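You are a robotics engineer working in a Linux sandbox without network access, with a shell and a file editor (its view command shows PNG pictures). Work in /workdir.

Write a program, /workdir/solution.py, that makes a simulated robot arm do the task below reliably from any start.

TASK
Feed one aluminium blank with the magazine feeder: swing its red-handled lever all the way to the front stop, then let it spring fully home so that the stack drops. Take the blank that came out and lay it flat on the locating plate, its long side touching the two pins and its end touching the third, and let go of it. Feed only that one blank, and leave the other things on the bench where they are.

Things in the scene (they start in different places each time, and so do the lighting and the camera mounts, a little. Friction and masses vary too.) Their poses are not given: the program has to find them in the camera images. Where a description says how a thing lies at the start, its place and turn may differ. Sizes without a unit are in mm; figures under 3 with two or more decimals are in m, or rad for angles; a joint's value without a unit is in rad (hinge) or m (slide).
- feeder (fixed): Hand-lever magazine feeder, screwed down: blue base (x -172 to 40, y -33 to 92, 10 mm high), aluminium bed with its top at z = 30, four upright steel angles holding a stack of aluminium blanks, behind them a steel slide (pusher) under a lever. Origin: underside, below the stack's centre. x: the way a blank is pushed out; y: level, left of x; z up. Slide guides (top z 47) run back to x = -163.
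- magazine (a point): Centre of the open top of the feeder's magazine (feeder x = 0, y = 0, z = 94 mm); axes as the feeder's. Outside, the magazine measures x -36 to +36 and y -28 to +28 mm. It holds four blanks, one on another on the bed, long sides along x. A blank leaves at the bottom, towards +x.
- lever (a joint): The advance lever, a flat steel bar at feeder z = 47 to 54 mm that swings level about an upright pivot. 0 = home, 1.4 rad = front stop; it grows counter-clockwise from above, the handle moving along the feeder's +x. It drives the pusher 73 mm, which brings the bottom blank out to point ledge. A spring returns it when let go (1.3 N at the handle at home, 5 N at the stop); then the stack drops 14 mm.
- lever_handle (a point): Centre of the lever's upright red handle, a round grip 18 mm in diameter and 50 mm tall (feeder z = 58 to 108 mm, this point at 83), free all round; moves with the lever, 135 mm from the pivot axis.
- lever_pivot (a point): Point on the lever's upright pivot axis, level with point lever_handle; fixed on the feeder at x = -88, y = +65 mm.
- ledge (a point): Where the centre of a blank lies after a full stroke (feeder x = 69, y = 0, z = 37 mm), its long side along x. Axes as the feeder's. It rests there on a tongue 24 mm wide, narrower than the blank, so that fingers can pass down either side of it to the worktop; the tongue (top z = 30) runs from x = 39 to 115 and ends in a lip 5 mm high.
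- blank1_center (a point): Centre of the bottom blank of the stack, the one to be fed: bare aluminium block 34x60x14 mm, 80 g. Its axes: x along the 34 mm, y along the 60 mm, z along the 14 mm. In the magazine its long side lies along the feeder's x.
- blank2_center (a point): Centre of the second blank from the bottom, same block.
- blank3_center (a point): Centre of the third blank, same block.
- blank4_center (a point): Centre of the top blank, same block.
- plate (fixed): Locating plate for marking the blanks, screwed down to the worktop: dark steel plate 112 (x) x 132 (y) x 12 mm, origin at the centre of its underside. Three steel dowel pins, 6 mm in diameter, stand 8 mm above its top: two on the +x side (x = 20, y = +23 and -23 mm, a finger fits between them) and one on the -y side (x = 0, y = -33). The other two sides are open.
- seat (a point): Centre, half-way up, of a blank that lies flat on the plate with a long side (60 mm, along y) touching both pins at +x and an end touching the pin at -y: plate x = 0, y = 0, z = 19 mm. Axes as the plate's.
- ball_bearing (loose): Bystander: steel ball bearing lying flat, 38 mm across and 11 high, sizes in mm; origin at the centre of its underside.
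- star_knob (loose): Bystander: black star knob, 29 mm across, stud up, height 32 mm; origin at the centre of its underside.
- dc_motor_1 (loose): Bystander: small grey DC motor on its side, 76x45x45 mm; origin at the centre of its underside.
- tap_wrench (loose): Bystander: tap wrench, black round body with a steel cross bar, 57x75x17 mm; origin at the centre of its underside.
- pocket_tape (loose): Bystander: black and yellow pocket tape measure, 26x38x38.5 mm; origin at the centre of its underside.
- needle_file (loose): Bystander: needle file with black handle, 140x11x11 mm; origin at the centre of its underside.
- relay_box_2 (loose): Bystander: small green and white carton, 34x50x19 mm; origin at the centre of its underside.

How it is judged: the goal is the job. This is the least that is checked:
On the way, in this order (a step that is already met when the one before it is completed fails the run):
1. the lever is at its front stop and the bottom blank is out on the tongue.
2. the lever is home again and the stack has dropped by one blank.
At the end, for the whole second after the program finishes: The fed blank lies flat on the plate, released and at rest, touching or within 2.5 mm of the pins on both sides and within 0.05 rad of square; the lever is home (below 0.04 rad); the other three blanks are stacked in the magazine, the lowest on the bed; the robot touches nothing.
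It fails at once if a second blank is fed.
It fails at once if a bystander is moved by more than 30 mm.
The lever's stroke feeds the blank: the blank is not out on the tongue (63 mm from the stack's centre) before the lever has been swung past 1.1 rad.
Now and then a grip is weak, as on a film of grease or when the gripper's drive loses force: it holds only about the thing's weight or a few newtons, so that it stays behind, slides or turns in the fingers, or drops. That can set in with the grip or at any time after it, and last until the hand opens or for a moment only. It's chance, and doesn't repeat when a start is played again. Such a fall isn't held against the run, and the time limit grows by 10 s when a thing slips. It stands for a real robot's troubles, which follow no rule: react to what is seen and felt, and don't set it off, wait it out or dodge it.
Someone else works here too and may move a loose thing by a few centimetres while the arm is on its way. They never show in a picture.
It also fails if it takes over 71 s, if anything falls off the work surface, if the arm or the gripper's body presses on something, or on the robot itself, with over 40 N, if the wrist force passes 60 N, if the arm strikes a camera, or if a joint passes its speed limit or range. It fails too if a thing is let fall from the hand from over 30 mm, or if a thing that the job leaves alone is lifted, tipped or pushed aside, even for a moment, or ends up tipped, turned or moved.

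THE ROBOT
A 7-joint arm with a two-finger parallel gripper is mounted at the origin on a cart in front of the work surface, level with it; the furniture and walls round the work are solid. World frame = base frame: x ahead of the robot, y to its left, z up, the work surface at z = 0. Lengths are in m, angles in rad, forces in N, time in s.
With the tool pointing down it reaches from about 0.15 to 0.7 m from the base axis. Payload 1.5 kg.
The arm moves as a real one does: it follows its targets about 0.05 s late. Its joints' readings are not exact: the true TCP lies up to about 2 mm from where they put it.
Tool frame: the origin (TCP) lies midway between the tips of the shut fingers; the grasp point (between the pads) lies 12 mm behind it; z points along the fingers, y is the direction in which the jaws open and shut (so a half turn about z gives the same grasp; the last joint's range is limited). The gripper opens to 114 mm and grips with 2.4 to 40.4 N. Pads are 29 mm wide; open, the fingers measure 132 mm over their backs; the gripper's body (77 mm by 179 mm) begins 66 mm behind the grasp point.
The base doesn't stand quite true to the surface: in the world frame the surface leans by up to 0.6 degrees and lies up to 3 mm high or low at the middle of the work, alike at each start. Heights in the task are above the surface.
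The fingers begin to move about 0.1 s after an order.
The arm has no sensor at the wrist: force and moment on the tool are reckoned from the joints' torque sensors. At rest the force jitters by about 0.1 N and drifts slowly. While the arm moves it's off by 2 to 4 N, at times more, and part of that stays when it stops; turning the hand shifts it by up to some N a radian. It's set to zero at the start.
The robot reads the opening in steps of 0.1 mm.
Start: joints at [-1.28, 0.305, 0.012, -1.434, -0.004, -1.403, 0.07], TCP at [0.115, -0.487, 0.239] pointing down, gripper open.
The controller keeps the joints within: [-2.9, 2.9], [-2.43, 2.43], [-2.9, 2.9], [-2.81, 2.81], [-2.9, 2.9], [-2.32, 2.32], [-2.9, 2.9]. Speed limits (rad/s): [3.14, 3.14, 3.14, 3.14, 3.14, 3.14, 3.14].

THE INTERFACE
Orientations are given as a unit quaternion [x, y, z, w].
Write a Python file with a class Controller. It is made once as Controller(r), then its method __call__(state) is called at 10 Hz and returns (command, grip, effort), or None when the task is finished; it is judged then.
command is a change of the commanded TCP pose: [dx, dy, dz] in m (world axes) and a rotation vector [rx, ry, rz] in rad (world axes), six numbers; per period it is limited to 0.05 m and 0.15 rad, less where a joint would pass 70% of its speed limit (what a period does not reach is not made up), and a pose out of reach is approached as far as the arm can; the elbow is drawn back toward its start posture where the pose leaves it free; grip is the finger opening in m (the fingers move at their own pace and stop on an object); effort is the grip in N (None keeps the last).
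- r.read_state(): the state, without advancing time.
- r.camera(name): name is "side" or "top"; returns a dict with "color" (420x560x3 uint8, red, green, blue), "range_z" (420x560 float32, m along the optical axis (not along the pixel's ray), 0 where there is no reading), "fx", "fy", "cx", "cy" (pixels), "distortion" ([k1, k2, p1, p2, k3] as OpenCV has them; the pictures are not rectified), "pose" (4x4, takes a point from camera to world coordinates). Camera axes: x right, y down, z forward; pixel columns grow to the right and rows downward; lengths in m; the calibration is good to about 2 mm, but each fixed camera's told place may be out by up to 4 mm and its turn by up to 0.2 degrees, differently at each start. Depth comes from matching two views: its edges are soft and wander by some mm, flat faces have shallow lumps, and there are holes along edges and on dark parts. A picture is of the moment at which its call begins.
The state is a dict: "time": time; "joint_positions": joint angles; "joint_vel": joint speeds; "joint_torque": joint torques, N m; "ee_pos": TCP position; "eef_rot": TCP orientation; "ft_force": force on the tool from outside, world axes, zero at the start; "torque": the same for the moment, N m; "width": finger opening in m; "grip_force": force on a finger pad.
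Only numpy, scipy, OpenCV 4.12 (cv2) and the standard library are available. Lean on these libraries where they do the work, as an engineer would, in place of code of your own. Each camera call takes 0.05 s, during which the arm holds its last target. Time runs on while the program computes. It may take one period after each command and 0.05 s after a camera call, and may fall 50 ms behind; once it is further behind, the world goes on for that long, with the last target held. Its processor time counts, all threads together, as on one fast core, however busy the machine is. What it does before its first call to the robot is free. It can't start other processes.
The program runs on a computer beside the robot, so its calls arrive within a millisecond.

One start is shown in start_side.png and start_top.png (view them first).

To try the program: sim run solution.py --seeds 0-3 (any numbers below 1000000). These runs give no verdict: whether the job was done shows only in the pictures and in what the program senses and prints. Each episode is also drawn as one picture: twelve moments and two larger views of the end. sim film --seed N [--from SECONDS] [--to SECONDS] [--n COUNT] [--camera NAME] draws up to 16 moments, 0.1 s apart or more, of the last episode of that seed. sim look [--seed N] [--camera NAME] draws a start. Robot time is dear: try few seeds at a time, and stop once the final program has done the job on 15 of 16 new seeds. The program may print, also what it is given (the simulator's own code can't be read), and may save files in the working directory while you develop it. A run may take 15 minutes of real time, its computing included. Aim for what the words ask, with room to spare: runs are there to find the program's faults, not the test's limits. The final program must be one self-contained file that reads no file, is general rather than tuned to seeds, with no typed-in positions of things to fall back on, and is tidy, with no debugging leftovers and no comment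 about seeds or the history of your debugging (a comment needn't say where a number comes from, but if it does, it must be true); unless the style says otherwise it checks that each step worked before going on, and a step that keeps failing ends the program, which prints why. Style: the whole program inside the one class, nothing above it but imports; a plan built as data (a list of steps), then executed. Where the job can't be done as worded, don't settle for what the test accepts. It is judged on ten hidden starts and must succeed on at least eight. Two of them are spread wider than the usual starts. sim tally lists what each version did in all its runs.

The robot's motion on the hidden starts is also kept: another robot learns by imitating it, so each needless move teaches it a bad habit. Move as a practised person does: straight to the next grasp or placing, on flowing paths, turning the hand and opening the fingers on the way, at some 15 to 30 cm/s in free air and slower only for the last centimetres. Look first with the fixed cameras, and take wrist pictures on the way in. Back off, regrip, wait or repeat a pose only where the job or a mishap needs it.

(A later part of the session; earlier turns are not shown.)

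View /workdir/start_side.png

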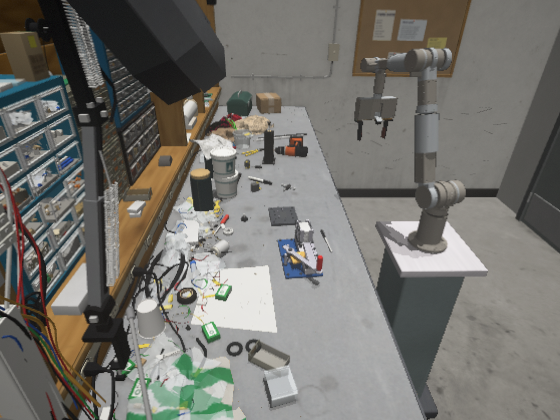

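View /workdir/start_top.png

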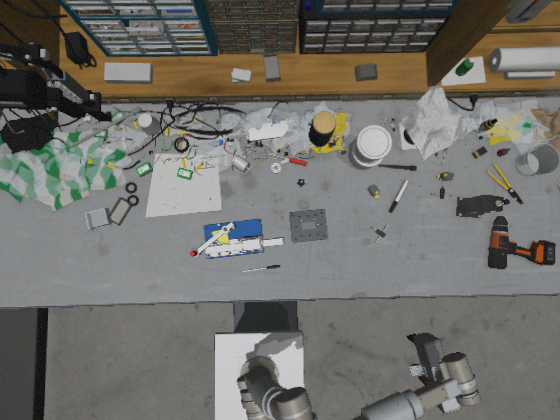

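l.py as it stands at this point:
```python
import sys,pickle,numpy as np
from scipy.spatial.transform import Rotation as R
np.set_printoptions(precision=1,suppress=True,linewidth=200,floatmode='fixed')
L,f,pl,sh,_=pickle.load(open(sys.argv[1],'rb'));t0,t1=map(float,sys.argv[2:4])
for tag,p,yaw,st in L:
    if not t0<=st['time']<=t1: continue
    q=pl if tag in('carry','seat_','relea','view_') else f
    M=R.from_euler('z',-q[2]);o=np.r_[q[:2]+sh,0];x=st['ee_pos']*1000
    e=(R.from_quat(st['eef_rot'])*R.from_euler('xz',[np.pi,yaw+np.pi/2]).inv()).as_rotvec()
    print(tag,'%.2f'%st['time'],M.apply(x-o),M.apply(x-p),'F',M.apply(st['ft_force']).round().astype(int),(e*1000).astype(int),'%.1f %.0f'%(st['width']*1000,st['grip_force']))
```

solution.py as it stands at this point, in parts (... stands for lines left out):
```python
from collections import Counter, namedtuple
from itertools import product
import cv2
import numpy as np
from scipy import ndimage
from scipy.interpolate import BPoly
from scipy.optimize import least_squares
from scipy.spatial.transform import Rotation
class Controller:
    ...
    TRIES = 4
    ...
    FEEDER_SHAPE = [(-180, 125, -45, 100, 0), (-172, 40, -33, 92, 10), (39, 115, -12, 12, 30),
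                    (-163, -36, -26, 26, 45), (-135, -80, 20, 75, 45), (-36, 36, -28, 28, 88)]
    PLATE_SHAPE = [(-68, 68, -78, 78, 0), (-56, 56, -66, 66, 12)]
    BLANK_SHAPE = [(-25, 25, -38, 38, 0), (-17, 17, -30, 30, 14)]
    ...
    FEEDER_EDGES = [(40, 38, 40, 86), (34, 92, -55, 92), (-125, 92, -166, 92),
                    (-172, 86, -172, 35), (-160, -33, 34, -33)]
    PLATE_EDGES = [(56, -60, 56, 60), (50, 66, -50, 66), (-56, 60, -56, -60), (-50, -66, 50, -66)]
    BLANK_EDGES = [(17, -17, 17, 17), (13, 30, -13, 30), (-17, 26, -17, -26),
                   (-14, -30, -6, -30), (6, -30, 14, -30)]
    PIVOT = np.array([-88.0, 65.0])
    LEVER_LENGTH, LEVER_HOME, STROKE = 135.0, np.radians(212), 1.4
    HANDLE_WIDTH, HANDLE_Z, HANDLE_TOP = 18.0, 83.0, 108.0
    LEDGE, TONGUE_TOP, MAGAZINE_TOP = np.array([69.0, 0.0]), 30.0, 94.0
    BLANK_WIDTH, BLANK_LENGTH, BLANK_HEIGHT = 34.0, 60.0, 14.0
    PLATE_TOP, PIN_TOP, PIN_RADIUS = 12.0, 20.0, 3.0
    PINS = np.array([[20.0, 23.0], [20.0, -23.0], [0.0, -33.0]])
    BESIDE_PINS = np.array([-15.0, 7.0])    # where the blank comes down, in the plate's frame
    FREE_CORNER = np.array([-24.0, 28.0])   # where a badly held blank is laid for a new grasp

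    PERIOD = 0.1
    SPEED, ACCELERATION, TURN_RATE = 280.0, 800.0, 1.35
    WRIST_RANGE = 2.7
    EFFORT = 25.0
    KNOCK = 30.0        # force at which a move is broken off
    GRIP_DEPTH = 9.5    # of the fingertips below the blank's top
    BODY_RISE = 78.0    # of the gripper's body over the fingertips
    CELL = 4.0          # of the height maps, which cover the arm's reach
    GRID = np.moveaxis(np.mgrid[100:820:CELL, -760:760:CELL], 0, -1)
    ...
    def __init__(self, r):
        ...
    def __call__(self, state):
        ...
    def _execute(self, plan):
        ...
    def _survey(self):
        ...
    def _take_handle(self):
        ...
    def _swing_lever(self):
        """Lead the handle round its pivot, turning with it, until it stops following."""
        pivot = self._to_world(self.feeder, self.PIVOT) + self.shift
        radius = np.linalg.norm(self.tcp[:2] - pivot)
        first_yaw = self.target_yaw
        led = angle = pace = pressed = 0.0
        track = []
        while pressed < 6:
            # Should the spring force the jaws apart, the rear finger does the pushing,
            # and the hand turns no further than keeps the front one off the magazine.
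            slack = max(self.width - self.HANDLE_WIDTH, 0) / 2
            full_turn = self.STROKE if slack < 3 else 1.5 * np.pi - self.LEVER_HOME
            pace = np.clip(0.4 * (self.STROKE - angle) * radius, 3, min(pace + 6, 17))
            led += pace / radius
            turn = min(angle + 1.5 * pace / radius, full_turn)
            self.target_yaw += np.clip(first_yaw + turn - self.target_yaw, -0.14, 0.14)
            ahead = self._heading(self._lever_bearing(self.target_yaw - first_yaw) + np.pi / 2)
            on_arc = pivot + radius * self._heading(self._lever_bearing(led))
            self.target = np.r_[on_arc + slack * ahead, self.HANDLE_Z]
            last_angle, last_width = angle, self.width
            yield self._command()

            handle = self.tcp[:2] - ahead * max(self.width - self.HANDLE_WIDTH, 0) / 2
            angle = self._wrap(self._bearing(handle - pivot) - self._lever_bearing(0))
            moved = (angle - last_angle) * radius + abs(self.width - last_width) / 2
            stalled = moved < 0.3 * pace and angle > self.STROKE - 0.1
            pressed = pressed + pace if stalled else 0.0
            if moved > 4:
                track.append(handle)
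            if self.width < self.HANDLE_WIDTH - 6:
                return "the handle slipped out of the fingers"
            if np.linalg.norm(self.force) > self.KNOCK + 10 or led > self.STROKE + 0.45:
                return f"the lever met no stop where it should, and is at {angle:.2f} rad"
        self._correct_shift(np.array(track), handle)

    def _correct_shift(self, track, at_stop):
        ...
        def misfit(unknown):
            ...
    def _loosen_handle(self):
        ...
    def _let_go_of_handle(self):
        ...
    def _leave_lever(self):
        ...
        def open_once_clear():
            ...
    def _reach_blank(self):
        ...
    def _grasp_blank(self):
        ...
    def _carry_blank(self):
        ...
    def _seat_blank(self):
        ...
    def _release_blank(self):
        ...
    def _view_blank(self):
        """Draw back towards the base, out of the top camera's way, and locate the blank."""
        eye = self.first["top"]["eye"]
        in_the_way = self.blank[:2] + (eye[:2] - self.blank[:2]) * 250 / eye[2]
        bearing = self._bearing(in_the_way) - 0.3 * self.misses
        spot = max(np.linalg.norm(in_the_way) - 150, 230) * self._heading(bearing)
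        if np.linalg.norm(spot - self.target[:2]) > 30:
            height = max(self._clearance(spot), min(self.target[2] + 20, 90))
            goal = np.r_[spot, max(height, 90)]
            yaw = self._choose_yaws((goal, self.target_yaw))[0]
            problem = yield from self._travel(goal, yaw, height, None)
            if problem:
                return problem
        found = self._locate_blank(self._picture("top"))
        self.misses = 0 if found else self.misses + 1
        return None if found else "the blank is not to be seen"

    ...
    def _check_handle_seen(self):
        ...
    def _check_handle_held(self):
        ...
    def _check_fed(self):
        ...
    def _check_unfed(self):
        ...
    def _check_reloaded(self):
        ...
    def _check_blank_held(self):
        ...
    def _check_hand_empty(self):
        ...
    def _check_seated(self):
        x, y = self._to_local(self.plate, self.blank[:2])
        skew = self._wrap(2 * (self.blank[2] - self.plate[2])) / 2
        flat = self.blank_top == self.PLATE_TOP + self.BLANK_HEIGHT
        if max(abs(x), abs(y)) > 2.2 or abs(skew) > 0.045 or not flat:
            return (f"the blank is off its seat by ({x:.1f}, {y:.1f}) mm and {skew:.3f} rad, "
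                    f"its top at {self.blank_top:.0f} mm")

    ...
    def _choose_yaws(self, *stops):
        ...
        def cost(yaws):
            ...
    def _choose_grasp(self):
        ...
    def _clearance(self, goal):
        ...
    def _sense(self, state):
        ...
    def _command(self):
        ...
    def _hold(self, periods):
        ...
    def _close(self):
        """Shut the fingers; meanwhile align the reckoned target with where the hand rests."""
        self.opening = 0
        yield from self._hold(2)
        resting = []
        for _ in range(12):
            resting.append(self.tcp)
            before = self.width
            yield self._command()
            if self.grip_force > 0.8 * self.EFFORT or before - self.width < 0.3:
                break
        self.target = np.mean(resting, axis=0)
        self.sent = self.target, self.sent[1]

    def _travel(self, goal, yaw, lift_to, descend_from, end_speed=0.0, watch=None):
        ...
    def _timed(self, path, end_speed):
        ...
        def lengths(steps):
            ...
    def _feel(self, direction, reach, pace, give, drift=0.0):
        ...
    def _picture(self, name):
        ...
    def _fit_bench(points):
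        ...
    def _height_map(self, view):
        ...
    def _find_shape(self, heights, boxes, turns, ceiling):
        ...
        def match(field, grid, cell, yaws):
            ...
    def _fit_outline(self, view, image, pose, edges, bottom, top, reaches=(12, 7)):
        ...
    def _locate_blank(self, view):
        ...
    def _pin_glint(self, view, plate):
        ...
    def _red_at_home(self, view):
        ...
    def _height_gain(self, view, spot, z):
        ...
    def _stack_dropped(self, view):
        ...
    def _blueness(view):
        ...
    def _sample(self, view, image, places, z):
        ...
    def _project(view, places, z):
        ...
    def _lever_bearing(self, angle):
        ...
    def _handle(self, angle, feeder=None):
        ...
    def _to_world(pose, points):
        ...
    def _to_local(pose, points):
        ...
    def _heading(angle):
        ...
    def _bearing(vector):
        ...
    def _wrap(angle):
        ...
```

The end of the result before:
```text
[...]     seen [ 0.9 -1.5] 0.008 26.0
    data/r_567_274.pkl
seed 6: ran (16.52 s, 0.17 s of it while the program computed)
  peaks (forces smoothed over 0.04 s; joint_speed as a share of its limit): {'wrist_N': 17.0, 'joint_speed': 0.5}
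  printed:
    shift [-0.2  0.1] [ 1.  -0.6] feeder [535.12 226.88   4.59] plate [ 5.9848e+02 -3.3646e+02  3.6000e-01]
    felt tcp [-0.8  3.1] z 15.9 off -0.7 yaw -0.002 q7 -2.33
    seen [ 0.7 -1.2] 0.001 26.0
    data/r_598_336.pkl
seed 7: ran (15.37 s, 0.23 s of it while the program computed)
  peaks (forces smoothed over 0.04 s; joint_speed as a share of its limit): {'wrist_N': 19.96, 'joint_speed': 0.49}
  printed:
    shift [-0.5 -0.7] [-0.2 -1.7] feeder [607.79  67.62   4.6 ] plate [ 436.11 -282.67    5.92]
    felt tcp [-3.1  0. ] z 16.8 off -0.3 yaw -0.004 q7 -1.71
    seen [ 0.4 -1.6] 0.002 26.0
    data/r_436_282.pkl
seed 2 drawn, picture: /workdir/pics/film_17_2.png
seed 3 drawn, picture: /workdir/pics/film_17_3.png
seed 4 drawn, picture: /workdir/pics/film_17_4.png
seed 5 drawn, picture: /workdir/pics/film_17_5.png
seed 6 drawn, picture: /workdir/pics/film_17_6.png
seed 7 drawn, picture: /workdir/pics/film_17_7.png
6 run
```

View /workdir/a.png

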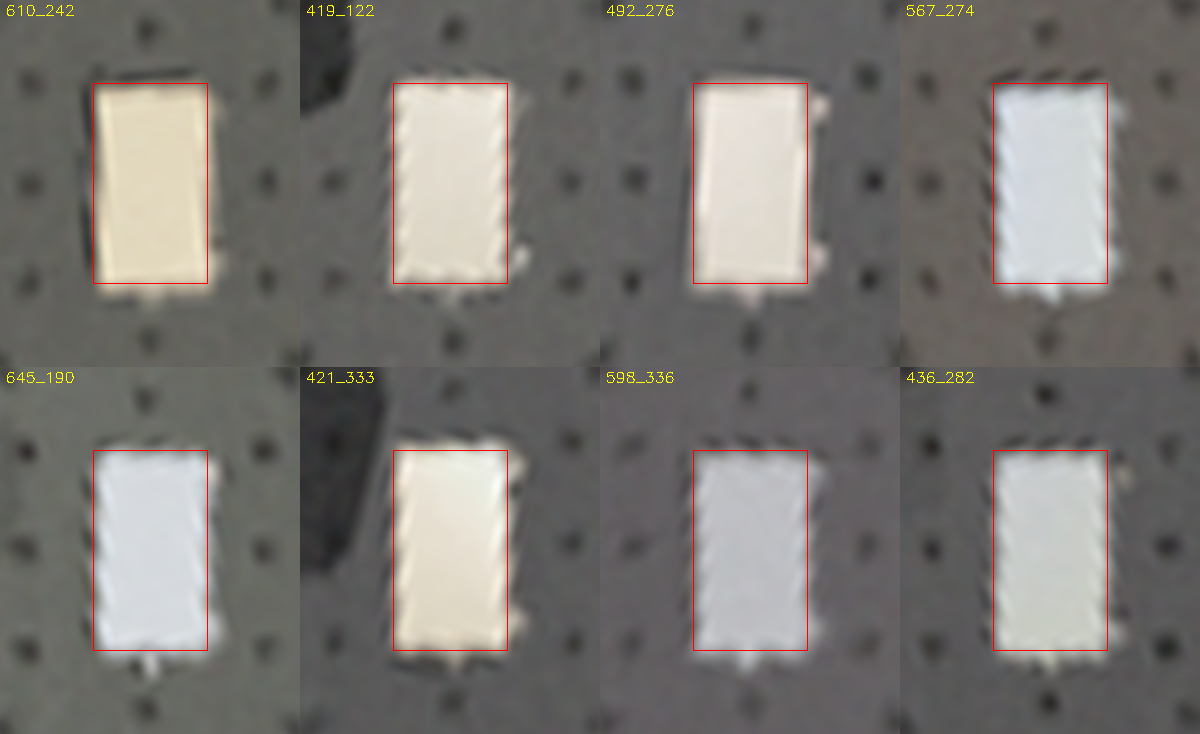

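```bash
cd /workdir; python3 l.py data/r_421_333.pkl 3.5 6.8;python3 l.py data/r_421_333.pkl 9.9 13; echo;  python3 l.py data/r_598_336.pkl 12 14.8
```

```text
take_ 3.51 [-202.7  -13.1  130.7] [ 3.2 -6.6 13.5] F [1 0 0] [ 0  2 -6] 64.0 0
take_ 3.61 [-209.9   -9.6  111.9] [-3.1 -3.4 13.5] F [0 0 0] [ 0  0 -5] 64.0 0
take_ 3.71 [-207.6   -8.4   97.0] [-0.8 -2.2 10.2] F [1 0 0] [ -2   1 -10] 64.0 0
take_ 3.81 [-205.1   -8.0   89.1] [ 1.7 -1.9  6.1] F [0 0 1] [ -6   3 -10] 64.0 0
take_ 3.91 [-205.4   -7.8   86.8] [ 1.4 -1.7  3.8] F [0 0 1] [-5  2 -9] 64.0 0
take_ 4.01 [-206.1   -9.2   85.8] [ 0.7 -3.0  2.8] F [1 1 0] [-4  4 -5] 57.0 0
take_ 4.11 [-206.3  -10.9   85.0] [ 0.5 -4.7  2.0] F [1 2 1] [-6  7 -2] 46.2 0
take_ 4.21 [-207.6  -11.2   85.0] [-0.8 -5.0  2.0] F [ 0 -1  1] [-5  7  0] 35.0 0
take_ 4.31 [-206.6  -11.7   85.0] [ 0.2 -5.5  2.0] F [ 1 -1  1] [-6 10 -2] 23.8 1
take_ 4.41 [-205.3  -13.8   84.9] [ 1.5 -7.6  1.9] F [ 2 -3  7] [-9 16 -3] 17.4 25
swing 4.51 [-205.2  -13.9   84.9] [ 0.8 -1.2  1.9] F [ 3 -7  9] [ -9  15 -45] 17.4 25
swing 4.61 [-205.0  -14.8   84.8] [-6.2  7.5  1.8] F [1 0 7] [ -2   2 -68] 17.4 25
swing 4.71 [-199.2  -22.6   84.7] [-12.0  12.2   1.7] F [-2  2  6] [  4  -7 -37] 17.4 25
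swing 4.81 [-189.7  -33.9   84.8] [-15.5  11.8   1.8] F [-3  3  5] [  6 -11 -15] 17.4 25
swing 4.91 [-178.8  -44.2   84.8] [-18.9  10.7   1.8] F [-6  1  3] [ 11 -13 -24] 17.4 25
swing 5.01 [-166.2  -53.8   84.8] [-21.6   8.4   1.8] F [-9  0  4] [ 13 -12 -22] 17.5 25
swing 5.11 [-152.3  -62.1   84.8] [-23.8   5.7   1.8] F [-10  -2   7] [ 15  -9 -22] 17.5 25
swing 5.21 [-137.7  -68.6   84.8] [-25.8   2.6   1.8] F [-10  -7   8] [ 16  -6 -19] 17.4 25
swing 5.31 [-121.8  -73.5   84.8] [-26.9  -1.0   1.8] F [-10  -7   8] [ 14  -1 -14] 17.4 25
swing 5.41 [-104.9  -76.6   84.7] [-26.9  -4.8   1.7] F [-11 -12  13] [ 13   6 -11] 17.4 25
swing 5.51 [-86.8 -77.5  84.6] [-25.6  -8.4   1.6] F [ -9 -16  15] [ 10  13 -15] 17.4 25
swing 5.61 [-67.6 -75.7  84.5] [-22.7 -11.5   1.5] F [ -7 -19  20] [  5  21 -20] 17.4 25
swing 5.71 [-49.8 -71.4  84.4] [-15.8 -11.8   1.4] F [ -2 -19  21] [ 0 24 -2] 17.4 25
swing 5.81 [-39.3 -67.6  84.4] [ -9.6 -10.0   1.4] F [ -2 -17  19] [-2 21  6] 17.4 25
swing 5.91 [-35.0 -65.8  84.4] [-8.0 -9.7  1.4] F [ -4 -16  19] [-2 20 11] 17.4 25
swing 6.01 [-34.6 -65.7  84.4] [-10.2 -10.9   1.4] F [ -8 -18  20] [ 3 22 21] 17.4 25
swing 6.11 [-34.3 -65.6  84.3] [-12.5 -12.3   1.3] F [-11 -20  21] [ 7 24 23] 17.4 25
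leave 6.26 [-34.8 -65.7  84.4] [-6.7 -6.3  0.7] F [ -4 -15  16] [ 3 22 23] 17.4 25
leave 6.36 [-37.0 -61.2  84.2] [-8.0 -1.0 -3.2] F [-4 -4 -5] [ 3  2 13] 23.7 3
leave 6.46 [-37.9 -61.8  89.2] [-6.3  0.9 -9.4] F [-5 -4 -6] [3 1 6] 25.8 2
leave 6.56 [-39.4 -63.6 102.6] [-4.6  2.1 -9.8] F [-4 -2 -3] [1 0 4] 26.0 1
leave 6.66 [-35.3 -61.4 115.6] [-5.3  1.3 -4.5] F [ 1  0 -1] [ -5  -4 -13] 26.0 0
leave 6.76 [-28.0 -57.9 121.7] [-6.5 -0.6 -2.7] F [ 0  0 -1] [ -5  -1 -36] 32.9 0
carry 9.91 [-20.6   6.8  53.6] [-5.6 -0.5  4.3] F [-3 -3 -1] [ -8   0 -20] 33.9 25
carry 10.01 [-19.4   4.2  43.6] [-4.4 -3.1  7.7] F [-2  1  0] [  0  -5 -11] 33.9 25
carry 10.11 [-13.1   5.9  32.5] [ 1.9 -1.3  4.0] F [-2 -1 -1] [  0 -11  -1] 33.9 25
seat_ 10.21 [-11.9   8.8  26.7] [3.1 1.5 1.2] F [-1  1 -1] [ 3 -8  6] 33.9 25
seat_ 10.31 [-14.7   8.7  23.7] [0.3 1.5 1.2] F [ 0  0 -1] [ 4 -3  2] 33.9 25
seat_ 10.41 [-15.7   7.4  20.6] [-0.7  0.1  1.1] F [-1  0  0] [ 3 -4 -2] 33.9 25
seat_ 10.51 [-17.1   6.8  18.2] [-2.8  1.6 -1.3] F [-2  1 -1] [ 4 -2 -4] 33.9 25
seat_ 10.61 [-17.2   5.7  17.4] [-3.6  2.4 -2.1] F [-2  0 -2] [ 5 -1 -4] 33.9 25
seat_ 10.71 [-15.7   4.1  17.8] [-2.8  2.9 -1.7] F [ 0  3 -1] [ 6 -1 -3] 33.9 25
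seat_ 10.81 [-13.6   4.0  17.5] [-1.4  4.8 -2.0] F [-2  2 -1] [8 0 0] 33.9 25
seat_ 10.91 [-11.4   3.9  17.5] [ 0.1  6.7 -2.0] F [-2  5 -1] [11  0  1] 33.9 25
seat_ 11.01 [-10.6   4.0  17.4] [-1.1  0.4 -2.1] F [-3  3  0] [8 0 1] 33.9 25
seat_ 11.11 [-7.2  4.1 17.3] [ 0.3  0.6 -2.2] F [-1  2  0] [ 3 -4 -3] 33.9 25
seat_ 11.21 [-7.1  4.1 17.6] [-1.6  0.6 -1.9] F [-2  1  0] [ 3 -3  0] 33.9 25
seat_ 11.31 [-5.6  4.1 18.6] [-2.1  0.6 -0.9] F [-3  1 -1] [ 2 -4 -3] 33.9 25
seat_ 11.41 [-3.4  4.0 19.5] [-1.9  0.5  0.0] F [-3  2  0] [ 2 -5 -8] 33.9 25
seat_ 11.51 [-2.6  4.0 19.5] [-3.1  0.5 -0.0] F [-3  1 -1] [ 3 -2  0] 33.9 25
seat_ 11.61 [-2.6  4.0 18.9] [-5.1  0.5 -0.6] F [-5  4 -1] [ 4  0 -1] 33.9 25
seat_ 11.71 [-2.5  4.0 18.3] [-7.0  0.5 -1.2] F [-6  3  1] [ 5  3 -3] 33.8 25
seat_ 11.81 [-2.6  4.0 17.8] [-0.4  0.4 -0.2] F [-4  5  2] [ 6  1 -4] 33.9 25
seat_ 11.91 [-2.6  4.0 17.2] [-0.5  0.4  0.7] F [-5  5  7] [ 5  0 -2] 33.8 25
seat_ 12.01 [-2.6  3.9 17.2] [-0.5  0.4  2.2] F [-6  7 10] [ 5 -1 -2] 33.8 25
relea 12.11 [-2.6  4.0 17.2] [ 1.0 -1.1  0.4] F [-5  6  9] [ 4 -3 -2] 33.9 25
relea 12.21 [-1.1  0.5 16.9] [ 2.5 -4.6  0.1] F [-2 -1  0] [ -4 -13  -9] 40.8 0
view_ 12.31 [-2.3  0.5 17.0] [ 0.9 -3.7 -3.4] F [ 0 -1 -1] [ -2 -12  -9] 51.6 0
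view_ 12.41 [-6.2  4.7 22.1] [-4.4  3.0 -9.1] F [-3  1 -2] [ 9  3 -8] 58.9 0
view_ 12.51 [-2.7  0.8 34.6] [-0.2 -2.1 -7.6] F [ 0 -1  0] [ 0 -7 -6] 59.9 0
view_ 12.61 [-5.2  6.2 46.8] [ 4.3 -9.1 -4.1] F [-1 -1  0] [ -1 -11  -5] 60.0 0
view_ 12.71 [-14.2  23.0  56.3] [  6.5 -12.0  -3.1] F [-1  1  1] [  0 -10  -4] 60.0 0
view_ 12.81 [-26.9  45.3  64.5] [  6.6 -12.3  -2.4] F [-2 -1  2] [ 0 -7 -3] 60.0 0
view_ 12.91 [-39.9  68.4  71.7] [  6.6 -12.0  -1.5] F [-2 -1  0] [ 1 -7 -3] 60.0 0

seat_ 12.07 [-16.2   6.5  18.3] [-1.9  0.8 -1.2] F [-5 -4  0] [ 5 -1 -5] 33.9 25
seat_ 12.17 [-16.0   5.0  17.4] [-2.4  1.3 -2.1] F [-4 -4 -1] [ 6  0 -5] 33.9 25
seat_ 12.27 [-14.0   3.3  18.1] [-1.1  1.6 -1.4] F [-4 -3  0] [ 6 -1 -4] 33.9 25
seat_ 12.37 [-12.2   3.2  18.0] [ 0.0  3.5 -1.5] F [-5 -2  1] [ 8  0 -1] 33.9 25
seat_ 12.47 [-8.1  3.1 18.1] [ 3.4  5.4 -1.4] F [-3  0  1] [ 9 -2  1] 33.9 25
seat_ 12.57 [-7.8  3.1 18.0] [ 1.7  0.4 -1.5] F [-4  0  1] [7 0 1] 33.9 25
seat_ 12.67 [-5.7  3.2 17.8] [ 1.8  0.5 -1.7] F [-5 -2 -2] [ 4 -4  0] 33.9 25
seat_ 12.77 [-5.6  3.2 18.5] [-0.1  0.5 -1.0] F [-4 -3 -2] [ 3 -3 -1] 33.9 25
seat_ 12.87 [-4.1  3.2 19.5] [-0.6  0.4  0.0] F [-4  1 -2] [ 4 -3 -7] 33.9 25
seat_ 12.97 [-2.0  3.2 19.6] [-0.5  0.4  0.1] F [-4  0 -1] [  4  -3 -10] 33.9 25
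seat_ 13.07 [-0.8  3.1 19.4] [-1.3  0.4 -0.1] F [-5 -1 -2] [ 4 -1 -1] 33.9 25
seat_ 13.17 [-0.7  3.1 19.2] [-3.2  0.4 -0.3] F [-7  1  0] [ 4  2 -1] 33.9 25
seat_ 13.27 [-0.7  3.1 18.7] [-5.2  0.3 -0.8] F [-8  1  1] [ 6  5 -1] 33.9 25
seat_ 13.37 [-0.7  3.1 18.1] [-0.4  0.3  0.1] F [-8  2  2] [ 6  4 -2] 33.9 25
seat_ 13.47 [-0.8  3.1 16.1] [-0.5  0.4 -0.4] F [-7  1 -1] [ 6  2 -1] 33.9 25
seat_ 13.57 [-0.8  3.1 15.9] [-0.5  0.4  0.9] F [-8  2  1] [ 6  1 -1] 33.9 25
seat_ 13.67 [-0.8  3.1 15.9] [-0.5  0.4  2.4] F [-8  2  4] [ 6  0 -1] 33.9 25
relea 13.77 [-0.8  3.1 15.8] [ 1.0 -1.1  0.3] F [-7  2  8] [ 5  0 -1] 33.9 25
relea 13.87 [ 1.4 -1.9 15.3] [ 3.2 -6.2 -0.2] F [-3 -5  0] [ -3 -16  -4] 40.8 0
view_ 13.97 [-2.4 -0.2 15.0] [-1.2 -3.4 -3.9] F [-3 -3 -1] [  2  -6 -13] 51.6 0
view_ 14.07 [-3.7  0.6 19.3] [-4.0  0.5 -9.6] F [-3 -3 -1] [  6   2 -11] 58.9 0
view_ 14.17 [-0.4 -3.0 31.4] [-0.6 -2.7 -8.5] F [-3 -4  0] [ 1 -5 -8] 59.9 0
view_ 14.27 [-2.7  1.8 43.8] [ 4.4 -8.7 -4.4] F [-4 -4  0] [ 0 -8 -7] 60.0 0
view_ 14.37 [-10.4  16.5  53.2] [  8.8 -11.6  -2.9] F [-2 -4  0] [  1 -12  -5] 60.0 0
view_ 14.47 [-23.9  36.8  61.3] [  9.7 -12.4  -2.0] F [-4 -5 -1] [  2 -10  -4] 60.0 0
view_ 14.57 [-38.7  58.4  68.7] [  9.3 -11.9  -0.9] F [-4 -4  1] [ 2 -8 -3] 60.0 0
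view_ 14.67 [-53.3  79.8  74.7] [  9.3 -11.7  -0.4] F [-3 -5 -1] [ 2 -7 -3] 60.0 0
view_ 14.77 [-67.9 101.2  80.1] [  9.4 -11.7  -0.1] F [-3 -3  0] [ 2 -8 -2] 60.0 0
```

```bash
cd /workdir; python3 - <<'E'
s=open('solution.py').read()
def R(a,b):
    global s
    assert s.count(a)==1,a
    s=s.replace(a,b)
R('''        first_yaw = self.target_yaw
''','''        first_yaw, height = self.target_yaw, self.tcp[2]
        eased = np.zeros(2)     # outwards and upwards, where the lever cannot follow
''')
R('''            on_arc = pivot + radius * self._heading(self._lever_bearing(led))
            self.target = np.r_[on_arc + slack * ahead, self.HANDLE_Z]
''','''            load = self.force - self.idle_force
            outwards = load[:2] @ self._heading(self._lever_bearing(angle))
            eased = np.clip(eased + [0.15 * outwards, 0.02 * load[2]], [-5, -2], [5, 2])
            on_arc = pivot + (radius + eased[0]) * self._heading(self._lever_bearing(led))
            self.target = np.r_[on_arc + slack * ahead, height + eased[1]]
''')
R('''        resting = []
''','''        self.idle_force = self.force
        resting = []
''')
R("[-15.0, 7.0]","[-16.0, 9.0]")
R("- 150, 230)","- 165, 230)")
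R("if max(abs(x), abs(y)) > 2.2 or abs(skew) > 0.045 or not flat:","if not (-2 < x < 4 and -4 < y < 2 and abs(skew) < 0.045 and flat):")
open('solution.py','w').write(s)
E
cat > t_gap.py <<'E'

Dbg=Controller
class Controller(Dbg):
    def _seat_blank(s):
        o=yield from super()._seat_blank()
        d=np.r_[s._heading(s.plate[2]+np.pi/2),0]; a=s.tcp@d
        s.target=s.target+[0,0,2.5]+2.5*np.r_[s._heading(s.plate[2]),0]
        yield from s._hold(2)
        yield from s._feel(d,20,1.5,5)
        print('FREE TRAVEL to +y pin (5.5 if centred): %.1f'%(s.tcp@d-a))
        s.commands=iter(()); yield s._command()
E
cat solution.py tail.py t_gap.py > gap.py; sim run gap.py --seeds 2-7 | grep -v drawn;  python3 l.py data/r_421_333.pkl 4.3 6.5
```

```text
seed 2: ran (14.91 s, 0.21 s of it while the program computed)
  peaks (forces smoothed over 0.04 s; joint_speed as a share of its limit): {'wrist_N': 20.69, 'joint_speed': 0.58}
  printed:
    shift [1.2 1.2] [-0.3 -3.3] feeder [462.36  21.85   4.55] plate [ 4.2194e+02 -3.3312e+02  2.2000e-01]
    felt tcp [-2.1  3.8] z 17.2 off -0.3 yaw -0.002 q7 -2.39
    FREE TRAVEL to +y pin (5.5 if centred): 9.9
    data/r_421_333.pkl
seed 3: ran (15.04 s, 0.24 s of it while the program computed)
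  peaks (forces smoothed over 0.04 s; joint_speed as a share of its limit): {'wrist_N': 13.25, 'joint_speed': 0.51}
  printed:
    shift [ 0.  -0.8] [2.1 1.9] feeder [522.93  92.07   4.65] plate [ 4.9240e+02 -2.7612e+02  7.0000e-02]
    felt tcp [-1.9  2.7] z 16.5 off -1.3 yaw -0.005 q7 -2.06
    FREE TRAVEL to +y pin (5.5 if centred): 8.2
    data/r_492_276.pkl
seed 4: ran (15.13 s, 0.23 s of it while the program computed)
  peaks (forces smoothed over 0.04 s; joint_speed as a share of its limit): {'wrist_N': 12.73, 'joint_speed': 0.5}
  printed:
    shift [ 2.6 -0.7] [ 5.2 -2.1] feeder [564.63 116.71   4.54] plate [ 645.7  -190.15    5.99]
    felt tcp [-0.4  1.5] z 16.0 off -1.1 yaw 0.002 q7 -1.45
    FREE TRAVEL to +y pin (5.5 if centred): 0.6
    data/r_645_190.pkl
seed 5: ran (15.02 s, 0.22 s of it while the program computed)
  peaks (forces smoothed over 0.04 s; joint_speed as a share of its limit): {'wrist_N': 13.91, 'joint_speed': 0.49}
  printed:
    shift [ 0.5 -0.8] [ 2.3 -0.7] feeder [609.21  48.1    4.62] plate [ 567.69 -274.98    5.93]
    felt tcp [-1.  -2.5] z 17.4 off -0.3 yaw 0.003 q7 -1.58
    FREE TRAVEL to +y pin (5.5 if centred): 0.3
    data/r_567_274.pkl
seed 6: ran (16.71 s, 0.21 s of it while the program computed)
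  peaks (forces smoothed over 0.04 s; joint_speed as a share of its limit): {'wrist_N': 11.13, 'joint_speed': 0.5}
  printed:
    shift [-0.2  0.1] [ 1.  -0.5] feeder [535.12 226.88   4.59] plate [ 5.9848e+02 -3.3646e+02  3.6000e-01]
    felt tcp [-0.7  2.7] z 15.9 off -0.5 yaw -0.002 q7 -2.33
    FREE TRAVEL to +y pin (5.5 if centred): 14.7
    data/r_598_336.pkl
seed 7: ran (14.81 s, 0.21 s of it while the program computed)
  peaks (forces smoothed over 0.04 s; joint_speed as a share of its limit): {'wrist_N': 13.6, 'joint_speed': 0.49}
  printed:
    shift [-0.5 -0.7] [-0.2 -1.6] feeder [607.79  67.62   4.6 ] plate [ 436.11 -282.67    5.92]
    felt tcp [-3.   0.1] z 16.8 off -0.1 yaw -0.002 q7 -1.72
    FREE TRAVEL to +y pin (5.5 if centred): 0.5
    data/r_436_282.pkl
6 run
take_ 4.31 [-206.9  -11.3   85.0] [ 0.2 -5.5  2.0] F [ 1 -1  1] [-6 10 -2] 23.8 1
take_ 4.41 [-205.7  -13.4   84.9] [ 1.5 -7.6  1.9] F [ 2 -3  7] [-9 16 -3] 17.4 25
swing 4.51 [-205.5  -13.7   84.9] [ 1.0 -1.2 -0.1] F [ 2 -7  6] [ -9  16 -44] 17.4 25
swing 4.61 [-205.2  -14.8   85.0] [-5.6  7.5 -0.2] F [0 1 1] [ -2   3 -70] 17.4 25
swing 4.71 [-198.3  -24.2   85.0] [-10.2  10.8  -0.3] F [-2  2  3] [  1  -2 -39] 17.4 25
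swing 4.81 [-188.7  -35.2   85.0] [-13.6  10.9  -0.2] F [-3  4  0] [  3  -6 -29] 17.4 25
swing 4.91 [-177.3  -45.7   85.0] [-16.5   9.7  -0.2] F [-5  2 -1] [  7  -8 -29] 17.4 25
swing 5.01 [-164.2  -55.3   85.0] [-18.6   8.0  -0.2] F [-7  1 -1] [  9  -7 -29] 17.4 25
swing 5.11 [-149.9  -63.3   85.0] [-20.5   6.1  -0.1] F [-8  0  1] [ 10  -6 -27] 17.4 25
swing 5.21 [-134.9  -69.5   85.0] [-22.3   4.0  -0.1] F [-8 -3  0] [ 11  -5 -25] 17.4 25
swing 5.31 [-118.9  -74.1   85.0] [-23.5   1.8  -0.2] F [-8 -4  1] [ 11  -3 -21] 17.4 25
swing 5.41 [-101.9  -76.7   85.0] [-24.0  -0.6  -0.2] F [-10  -6   3] [ 10   0 -18] 17.4 25
swing 5.51 [-83.8 -77.3  85.0] [-23.3  -3.8  -0.3] F [-9 -8  3] [  8   5 -17] 17.4 25
swing 5.61 [-66.0 -75.5  84.9] [-22.4  -7.0  -0.4] F [ -9 -11   7] [  7  11 -20] 17.4 25
swing 5.71 [-50.0 -71.8  84.8] [-17.1  -7.7  -0.6] F [ -5 -12   9] [ 4 14  7] 17.4 25
swing 5.81 [-40.9 -68.8  84.8] [-12.5  -6.9  -0.8] F [ -6 -11   8] [ 3 12 14] 17.4 25
swing 5.91 [-37.0 -67.3  84.9] [-11.3  -6.7  -0.9] F [ -7 -10   4] [ 3 11 16] 17.4 25
swing 6.01 [-34.8 -66.4  84.8] [-11.8  -7.3  -1.0] F [ -9 -11   5] [ 6 12 30] 17.4 25
swing 6.11 [-34.5 -66.3  84.8] [-14.2  -8.7  -1.1] F [-12 -13   5] [10 14 32] 17.4 25
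swing 6.21 [-34.2 -66.2  84.8] [-16.6 -10.3  -1.3] F [-13 -14   7] [14 16 32] 17.4 25
leave 6.36 [-34.8 -66.4  84.8] [-8.9 -5.4 -0.6] F [ -6 -12   4] [ 8 16 32] 17.4 25
leave 6.46 [-35.0 -64.4  84.9] [-7.8 -2.7 -4.2] F [-5 -6 -5] [ 3  7 20] 23.7 3
```

```bash
cd /workdir; python3 l.py data/r_567_274.pkl 8.5 15; for f in 645_190 436_282 421_333; do echo; python3 l.py data/r_$f.pkl 0 30 | tail -13; done; echo; python3 l.py data/r_598_336.pkl 0 30 | tail -16
```

```text
grasp 8.62 [72.0  2.7 37.0] [3.0 2.7 2.5] F [4 1 0] [-1 -8 -3] 58.0 0
grasp 8.72 [69.7  1.7 36.0] [0.7 1.7 1.5] F [4 2 0] [ 0 -6  0] 51.0 0
grasp 8.82 [68.0  0.7 35.0] [-1.0  0.7  0.5] F [4 1 1] [ 1 -4  1] 40.3 0
grasp 8.92 [68.7  0.1 34.4] [-0.3  0.1 -0.1] F [4 2 1] [ 0 -3  0] 33.9 25
carry 9.02 [-55.3 250.9  34.7] [-0.9 -0.3 -4.3] F [ 2 -3 -1] [ 1 -2 -1] 33.9 25
carry 9.12 [-56.7 250.0  38.2] [ -1.6  -0.8 -10.8] F [ 2 -1 -2] [ 2  3 -2] 33.9 20
carry 9.22 [-56.2 249.6  48.0] [-2.8  9.6 -7.6] F [ 1 -1 -1] [8 0 9] 33.9 20
carry 9.32 [-51.9 235.9  55.3] [-1.8 15.3 -4.6] F [ 2 -3  0] [ 6 -7 16] 33.9 20
carry 9.42 [-48.1 208.4  60.1] [-2.0 13.3 -2.7] F [ 2 -2  0] [ 2 -3 14] 33.9 20
carry 9.52 [-43.2 179.9  62.9] [-1.4 10.8 -1.6] F [ 3 -3  0] [ 0 -3 10] 33.9 20
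carry 9.62 [-39.7 151.9  63.6] [-2.1  9.1 -1.6] F [ 3 -2 -1] [ 0 -1  7] 33.9 20
carry 9.72 [-35.4 124.6  65.2] [-2.0  7.9  0.1] F [ 2 -2 -2] [ 0 -3  5] 33.9 20
carry 9.82 [-30.5  98.3  67.3] [-1.4  7.7  3.0] F [ 2 -2 -1] [-1 -7  5] 33.9 20
carry 9.92 [-26.3  72.6  66.6] [-1.4  8.0  4.3] F [ 4 -2 -1] [-2 -8  6] 33.9 20
carry 10.02 [-22.2  46.9  64.2] [-1.4  7.7  5.2] F [ 4 -4  0] [-2 -9  5] 33.9 20
carry 10.12 [-19.3  22.1  60.2] [-1.5  2.1  5.8] F [ 3 -2 -1] [-4 -7 -1] 33.9 20
carry 10.22 [-17.1   4.8  53.3] [-1.0 -4.8  5.9] F [ 3 -4 -1] [ -9  -4 -10] 33.9 20
carry 10.32 [-14.0   3.9  43.3] [ 2.0 -5.5  7.9] F [ 3 -3 -1] [ -3 -10 -15] 33.9 20
carry 10.42 [-11.8  10.3  32.6] [4.2 1.0 4.1] F [ 2 -2 -1] [  1 -15  -4] 33.9 20
seat_ 10.52 [-15.1  14.2  26.6] [0.9 4.9 1.1] F [ 0 -1 -2] [ 5 -6  2] 33.9 20
seat_ 10.62 [-14.0  11.2  23.9] [2.0 1.9 1.4] F [ 2 -3  0] [ 0 -8  0] 33.9 20
seat_ 10.72 [-15.1   9.0  20.7] [ 0.9 -0.3  1.2] F [ 4 -4 -1] [ 0 -6 -2] 33.9 20
seat_ 10.82 [-15.7   7.2  18.5] [-0.4 -0.2 -1.0] F [ 2 -2  1] [ 0 -4 -3] 33.9 20
seat_ 10.92 [-16.5   5.6  17.5] [-1.9  0.3 -2.0] F [ 2 -3  0] [ 1 -2 -3] 33.9 20
seat_ 11.02 [-15.6   4.0  17.6] [-1.7  0.7 -1.9] F [ 2 -3 -1] [ 1 -2 -2] 33.9 20
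seat_ 11.12 [-14.1   2.1  18.1] [-0.9  0.7 -1.4] F [ 2 -3 -2] [ 0 -4 -2] 33.9 20
seat_ 11.22 [-12.9  -0.1  18.4] [-0.4  0.6 -1.1] F [ 3 -3 -1] [ 0 -4 -2] 33.9 20
seat_ 11.32 [-12.1  -0.6  18.4] [-0.3  2.0 -1.1] F [ 3 -1 -1] [ 1 -5  2] 33.9 20
seat_ 11.42 [-10.5  -0.7  18.7] [ 0.6  3.9 -0.8] F [ 2 -1 -1] [ 1 -6  3] 33.9 20
seat_ 11.52 [-10.0  -2.5  18.7] [ 0.4  4.2 -0.8] F [ 2 -1 -1] [ 2 -6  3] 33.9 20
seat_ 11.62 [-9.6 -2.6 18.4] [ 0.1  6.1 -1.1] F [1 3 0] [ 6 -6  2] 33.8 25
seat_ 11.72 [-9.1 -2.7 18.2] [-0.1  8.0 -1.3] F [0 4 1] [ 9 -7  3] 33.8 25
seat_ 11.82 [-8.3 -2.6 18.1] [-1.3  0.5 -1.4] F [-1  1  0] [ 7 -5  1] 33.8 25
seat_ 11.92 [-5.6 -2.5 18.6] [-0.6  0.6 -0.9] F [ 2  1 -1] [ 3 -6 -2] 33.8 25
seat_ 12.02 [-3.8 -2.5 18.5] [-0.8  0.6 -1.0] F [1 2 0] [  4  -6 -10] 33.8 25
seat_ 12.12 [-1.9 -2.5 18.4] [-0.9  0.5 -1.1] F [ 2  1 -2] [  4  -5 -10] 33.8 25
seat_ 12.22 [-1.1 -2.6 18.3] [-2.1  0.5 -1.2] F [0 4 0] [ 4 -2  0] 33.8 25
seat_ 12.32 [-1.0 -2.6 18.1] [-4.0  0.5 -1.4] F [-4  1  1] [6 2 2] 33.8 25
seat_ 12.42 [-0.9 -2.5 17.7] [-5.9  0.5 -1.8] F [-5  2  2] [8 7 2] 33.8 25
seat_ 12.52 [-0.9 -2.5 17.5] [-0.4  0.5 -0.5] F [-5  3  8] [6 5 3] 33.8 25
seat_ 12.62 [-1.0 -2.5 17.4] [-0.5  0.6  0.9] F [-5  2 12] [4 1 3] 33.8 25
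seat_ 12.72 [-1.0 -2.5 17.4] [-1.5 -0.9 -2.1] F [-5  1 10] [2 2 3] 33.8 25
seat_ 12.82 [-1.0 -2.5 17.4] [-1.5 -0.9 -2.1] F [-4  1  8] [2 2 3] 33.8 25
seat_ 12.92 [-1.0 -2.5 17.4] [-1.5 -2.4 -2.1] F [-3  1  7] [1 3 3] 33.8 25
seat_ 13.02 [-1.0 -2.5 17.4] [-1.5 -3.9 -2.1] F [-3  0  5] [0 3 3] 33.8 25
seat_ 13.12 [-1.0 -2.5 17.4] [-1.5 -5.4 -2.0] F [-3 -2  3] [-2  4  2] 33.8 25
seat_ 13.22 [-1.0 -2.4 17.4] [-1.5 -6.8 -2.1] F [-3 -3  3] [-3  4  0] 33.8 25
seat_ 13.32 [-1.0 -2.3 17.4] [-1.5 -8.3 -2.1] F [-3 -4  3] [-4  4 -1] 33.8 25
seat_ 13.42 [-1.0 -2.3 17.4] [-1.5 -9.7 -2.1] F [-3 -4  3] [-4  4 -3] 33.8 25
seat_ 13.52 [-1.1 -2.2 17.4] [ -1.6 -11.2  -2.1] F [-4 -5  2] [-5  4 -5] 33.8 25
seat_ 13.62 [-1.1 -2.2 17.4] [ -1.6 -12.6  -2.1] F [-3 -5  2] [-7  5 -7] 33.8 25
seat_ 13.72 [-1.1 -2.1 17.4] [-1.6 -0.3 -2.1] F [-3 -3  3] [-3  3 -3] 33.8 25

seat_ 12.63 [-0.4  1.5 16.0] [-0.5  0.5 -0.5] F [-4  9  8] [3 2 1] 33.9 25
seat_ 12.73 [-0.4  1.5 16.0] [-0.5  0.5  1.0] F [-5  9 10] [3 2 1] 33.9 25
seat_ 12.83 [-0.4  1.5 16.0] [-1.5 -1.0 -2.1] F [-3  8  7] [1 2 1] 33.9 25
seat_ 12.93 [-0.4  1.5 16.1] [-1.5 -1.0 -2.0] F [-3  7  5] [1 2 1] 33.9 25
seat_ 13.03 [-0.4  1.6 16.1] [-1.5 -2.5 -2.0] F [-2  7  4] [0 3 1] 33.9 25
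seat_ 13.13 [-0.4  1.6 16.1] [-1.5 -4.0 -2.0] F [-2  6  3] [-1  3  1] 33.9 25
seat_ 13.23 [-0.4  1.6 16.1] [-1.5 -5.4 -2.0] F [-1  6  3] [-3  3  1] 33.9 25
seat_ 13.33 [-0.4  1.7 16.2] [-1.5 -6.8 -1.9] F [-1  4  4] [-5  4  0] 33.9 25
seat_ 13.43 [-0.4  1.8 16.2] [-1.5 -8.3 -1.9] F [-2  4  3] [-4  3 -3] 33.9 25
seat_ 13.53 [-0.5  1.8 16.2] [-1.6 -9.7 -1.9] F [-2  2  3] [-5  3 -5] 33.9 25
seat_ 13.63 [-0.5  2.0 16.3] [ -1.6 -11.0  -1.8] F [-1  3  2] [-6  4 -7] 33.9 25
seat_ 13.73 [-0.5  2.2 16.3] [ -1.7 -12.4  -1.8] F [-1  3  1] [-8  4 -8] 33.9 25
seat_ 13.83 [-0.4  3.7 16.1] [-1.5  1.1 -2.0] F [0 5 2] [-2  2 -2] 33.9 25

seat_ 12.31 [-3.1  0.1 18.3] [-2.0  0.4 -1.2] F [-4  3  0] [ 4 -2 -2] 33.9 25
seat_ 12.41 [-3.0  0.1 18.0] [-3.9  0.4 -1.5] F [-8  3  1] [ 6  1 -2] 33.9 25
seat_ 12.51 [-3.0  0.1 17.6] [-5.9  0.4 -1.9] F [-9  3  2] [ 8  5 -1] 33.9 25
seat_ 12.61 [-3.0  0.1 16.9] [-0.4  0.4 -1.1] F [-8  6  7] [ 7  4 -1] 33.9 25
seat_ 12.71 [-3.0  0.1 16.8] [-0.5  0.4  0.3] F [-8  7 11] [ 5  1 -1] 33.9 25
seat_ 12.81 [-3.0  0.1 16.8] [-1.5 -1.1 -2.1] F [-7  5  9] [ 4  2 -1] 33.9 25
seat_ 12.91 [-3.0  0.1 16.9] [-1.5 -1.1 -2.1] F [-6  5  6] [ 3  2 -1] 33.9 25
seat_ 13.01 [-3.0  0.1 16.9] [-1.4 -2.6 -2.0] F [-6  4  5] [ 2  2 -1] 33.9 25
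seat_ 13.11 [-3.0  0.1 16.9] [-1.4 -4.0 -2.0] F [-7  2  4] [ 0  3 -2] 33.9 25
seat_ 13.21 [-3.0  0.2 16.9] [-1.4 -5.5 -2.0] F [-6  1  3] [ 0  4 -2] 33.9 25
seat_ 13.31 [-3.0  0.2 16.9] [-1.4 -7.0 -2.0] F [-6  0  4] [ 0  2 -3] 33.9 25
seat_ 13.41 [-3.0  0.6 17.0] [-1.4 -8.1 -1.9] F [-6 -2  1] [-3  1 -4] 33.9 25
seat_ 13.51 [-3.0  2.0 16.8] [-1.4  1.0 -2.1] F [-6 -1  1] [ 0 -1 -4] 33.9 25

seat_ 12.41 [-2.1  3.8 17.3] [-1.4 -1.1 -2.0] F [-5  4  3] [ 3 -2 -1] 33.8 25
seat_ 12.51 [-2.1  3.9 17.4] [-1.4 -1.0 -2.0] F [-3  3 -1] [ 4 -2 -2] 33.8 25
seat_ 12.61 [-2.1  3.9 17.4] [-1.4 -2.5 -2.0] F [-3  2  0] [ 3 -3 -3] 33.8 25
seat_ 12.71 [-2.2  4.0 17.5] [-1.5 -3.9 -1.8] F [-4  0  0] [ 0 -5 -5] 33.8 25
seat_ 12.81 [-2.2  5.5 17.9] [-1.5 -3.9 -1.4] F [-4 -1  0] [-1 -5 -5] 33.8 25
seat_ 12.91 [-2.2  8.4 18.1] [-1.5 -2.5 -1.2] F [-3 -1 -2] [ 0 -5 -4] 33.8 25
seat_ 13.01 [-2.2 10.5 18.4] [-1.5 -1.9 -1.0] F [-3 -1 -2] [ 0 -4 -3] 33.8 25
seat_ 13.11 [-2.1 11.8 18.6] [-1.4 -2.1 -0.7] F [-3 -2 -1] [ 0 -4 -1] 33.8 25
seat_ 13.21 [-2.3 12.8 19.0] [-1.6 -2.5 -0.3] F [-4  0 16] [  0  -5 -10] 33.9 36
seat_ 13.31 [-2.3 12.8 20.4] [-1.6 -4.1  1.1] F [-3 -1  2] [ -4  -8 -11] 33.8 27
seat_ 13.41 [-2.3 12.9 20.3] [-1.6 -5.4  1.0] F [-4 -4  3] [ -7 -10 -12] 33.8 27
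seat_ 13.51 [-2.2 13.7 20.4] [-1.5 -6.1  1.1] F [-5 -5  4] [ -7 -11 -11] 33.8 27
seat_ 13.61 [-2.2 15.3 20.6] [-1.5  1.1  1.2] F [-2 -1  1] [-1 -9 -8] 33.9 26

seat_ 13.91 [-0.7  2.7 15.9] [-1.4 -1.1 -2.1] F [-9  0  4] [ 4  1 -1] 33.9 25
seat_ 14.01 [-0.7  2.8 15.9] [-1.5 -1.1 -2.1] F [-8 -1  3] [ 5  0 -2] 33.9 25
seat_ 14.11 [-0.7  2.8 15.8] [-1.5 -2.6 -2.1] F [-7 -1  3] [ 4  0 -2] 33.9 25
seat_ 14.21 [-0.8  2.8 15.8] [-1.5 -4.1 -2.1] F [-6 -1  2] [ 3 -2 -4] 33.9 25
seat_ 14.31 [-0.9  2.9 16.0] [-1.6 -5.4 -1.9] F [-6 -3  1] [ 0 -4 -6] 33.9 25
seat_ 14.41 [-0.9  5.1 16.2] [-1.6 -4.8 -1.7] F [-5 -3  1] [ 0 -4 -7] 33.9 25
seat_ 14.51 [-0.8  7.9 16.5] [-1.5 -3.4 -1.5] F [-6 -4 -1] [ 0 -2 -5] 33.9 25
seat_ 14.61 [-0.8  9.5 17.1] [-1.5 -3.3 -0.8] F [-7 -3  1] [-1 -2 -3] 33.9 25
seat_ 14.71 [-0.8 10.9 17.6] [-1.5 -3.5 -0.4] F [-5 -6 -1] [-2 -2 -4] 33.9 25
seat_ 14.81 [-0.8 11.7 17.9] [-1.5 -4.1 -0.1] F [-5 -7 -1] [-3 -3 -7] 33.9 26
seat_ 14.91 [-0.8 11.7 18.2] [-1.6 -5.6  0.3] F [-6 -6 -2] [ -5  -6 -13] 33.9 31
seat_ 15.01 [-0.7 15.9 20.5] [-1.4 -2.9  2.5] F [-7 -4 -1] [ 0 -4 -7] 33.9 25
seat_ 15.11 [-0.6 17.3 20.1] [-1.3 -3.1  2.2] F [-8 -5  4] [-1 -3 -7] 33.9 27
seat_ 15.21 [-0.7 17.4 20.1] [-1.4 -4.5  2.1] F [-7 -7  5] [ -3  -5 -11] 33.9 28
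seat_ 15.31 [-0.7 17.4 20.1] [-1.4 -5.9  2.2] F [-7 -9  4] [ -5  -8 -11] 33.9 28
seat_ 15.41 [-0.7 19.3 20.2] [-1.4  1.5  2.3] F [-5 -4  0] [ 0 -4 -7] 33.9 25
```

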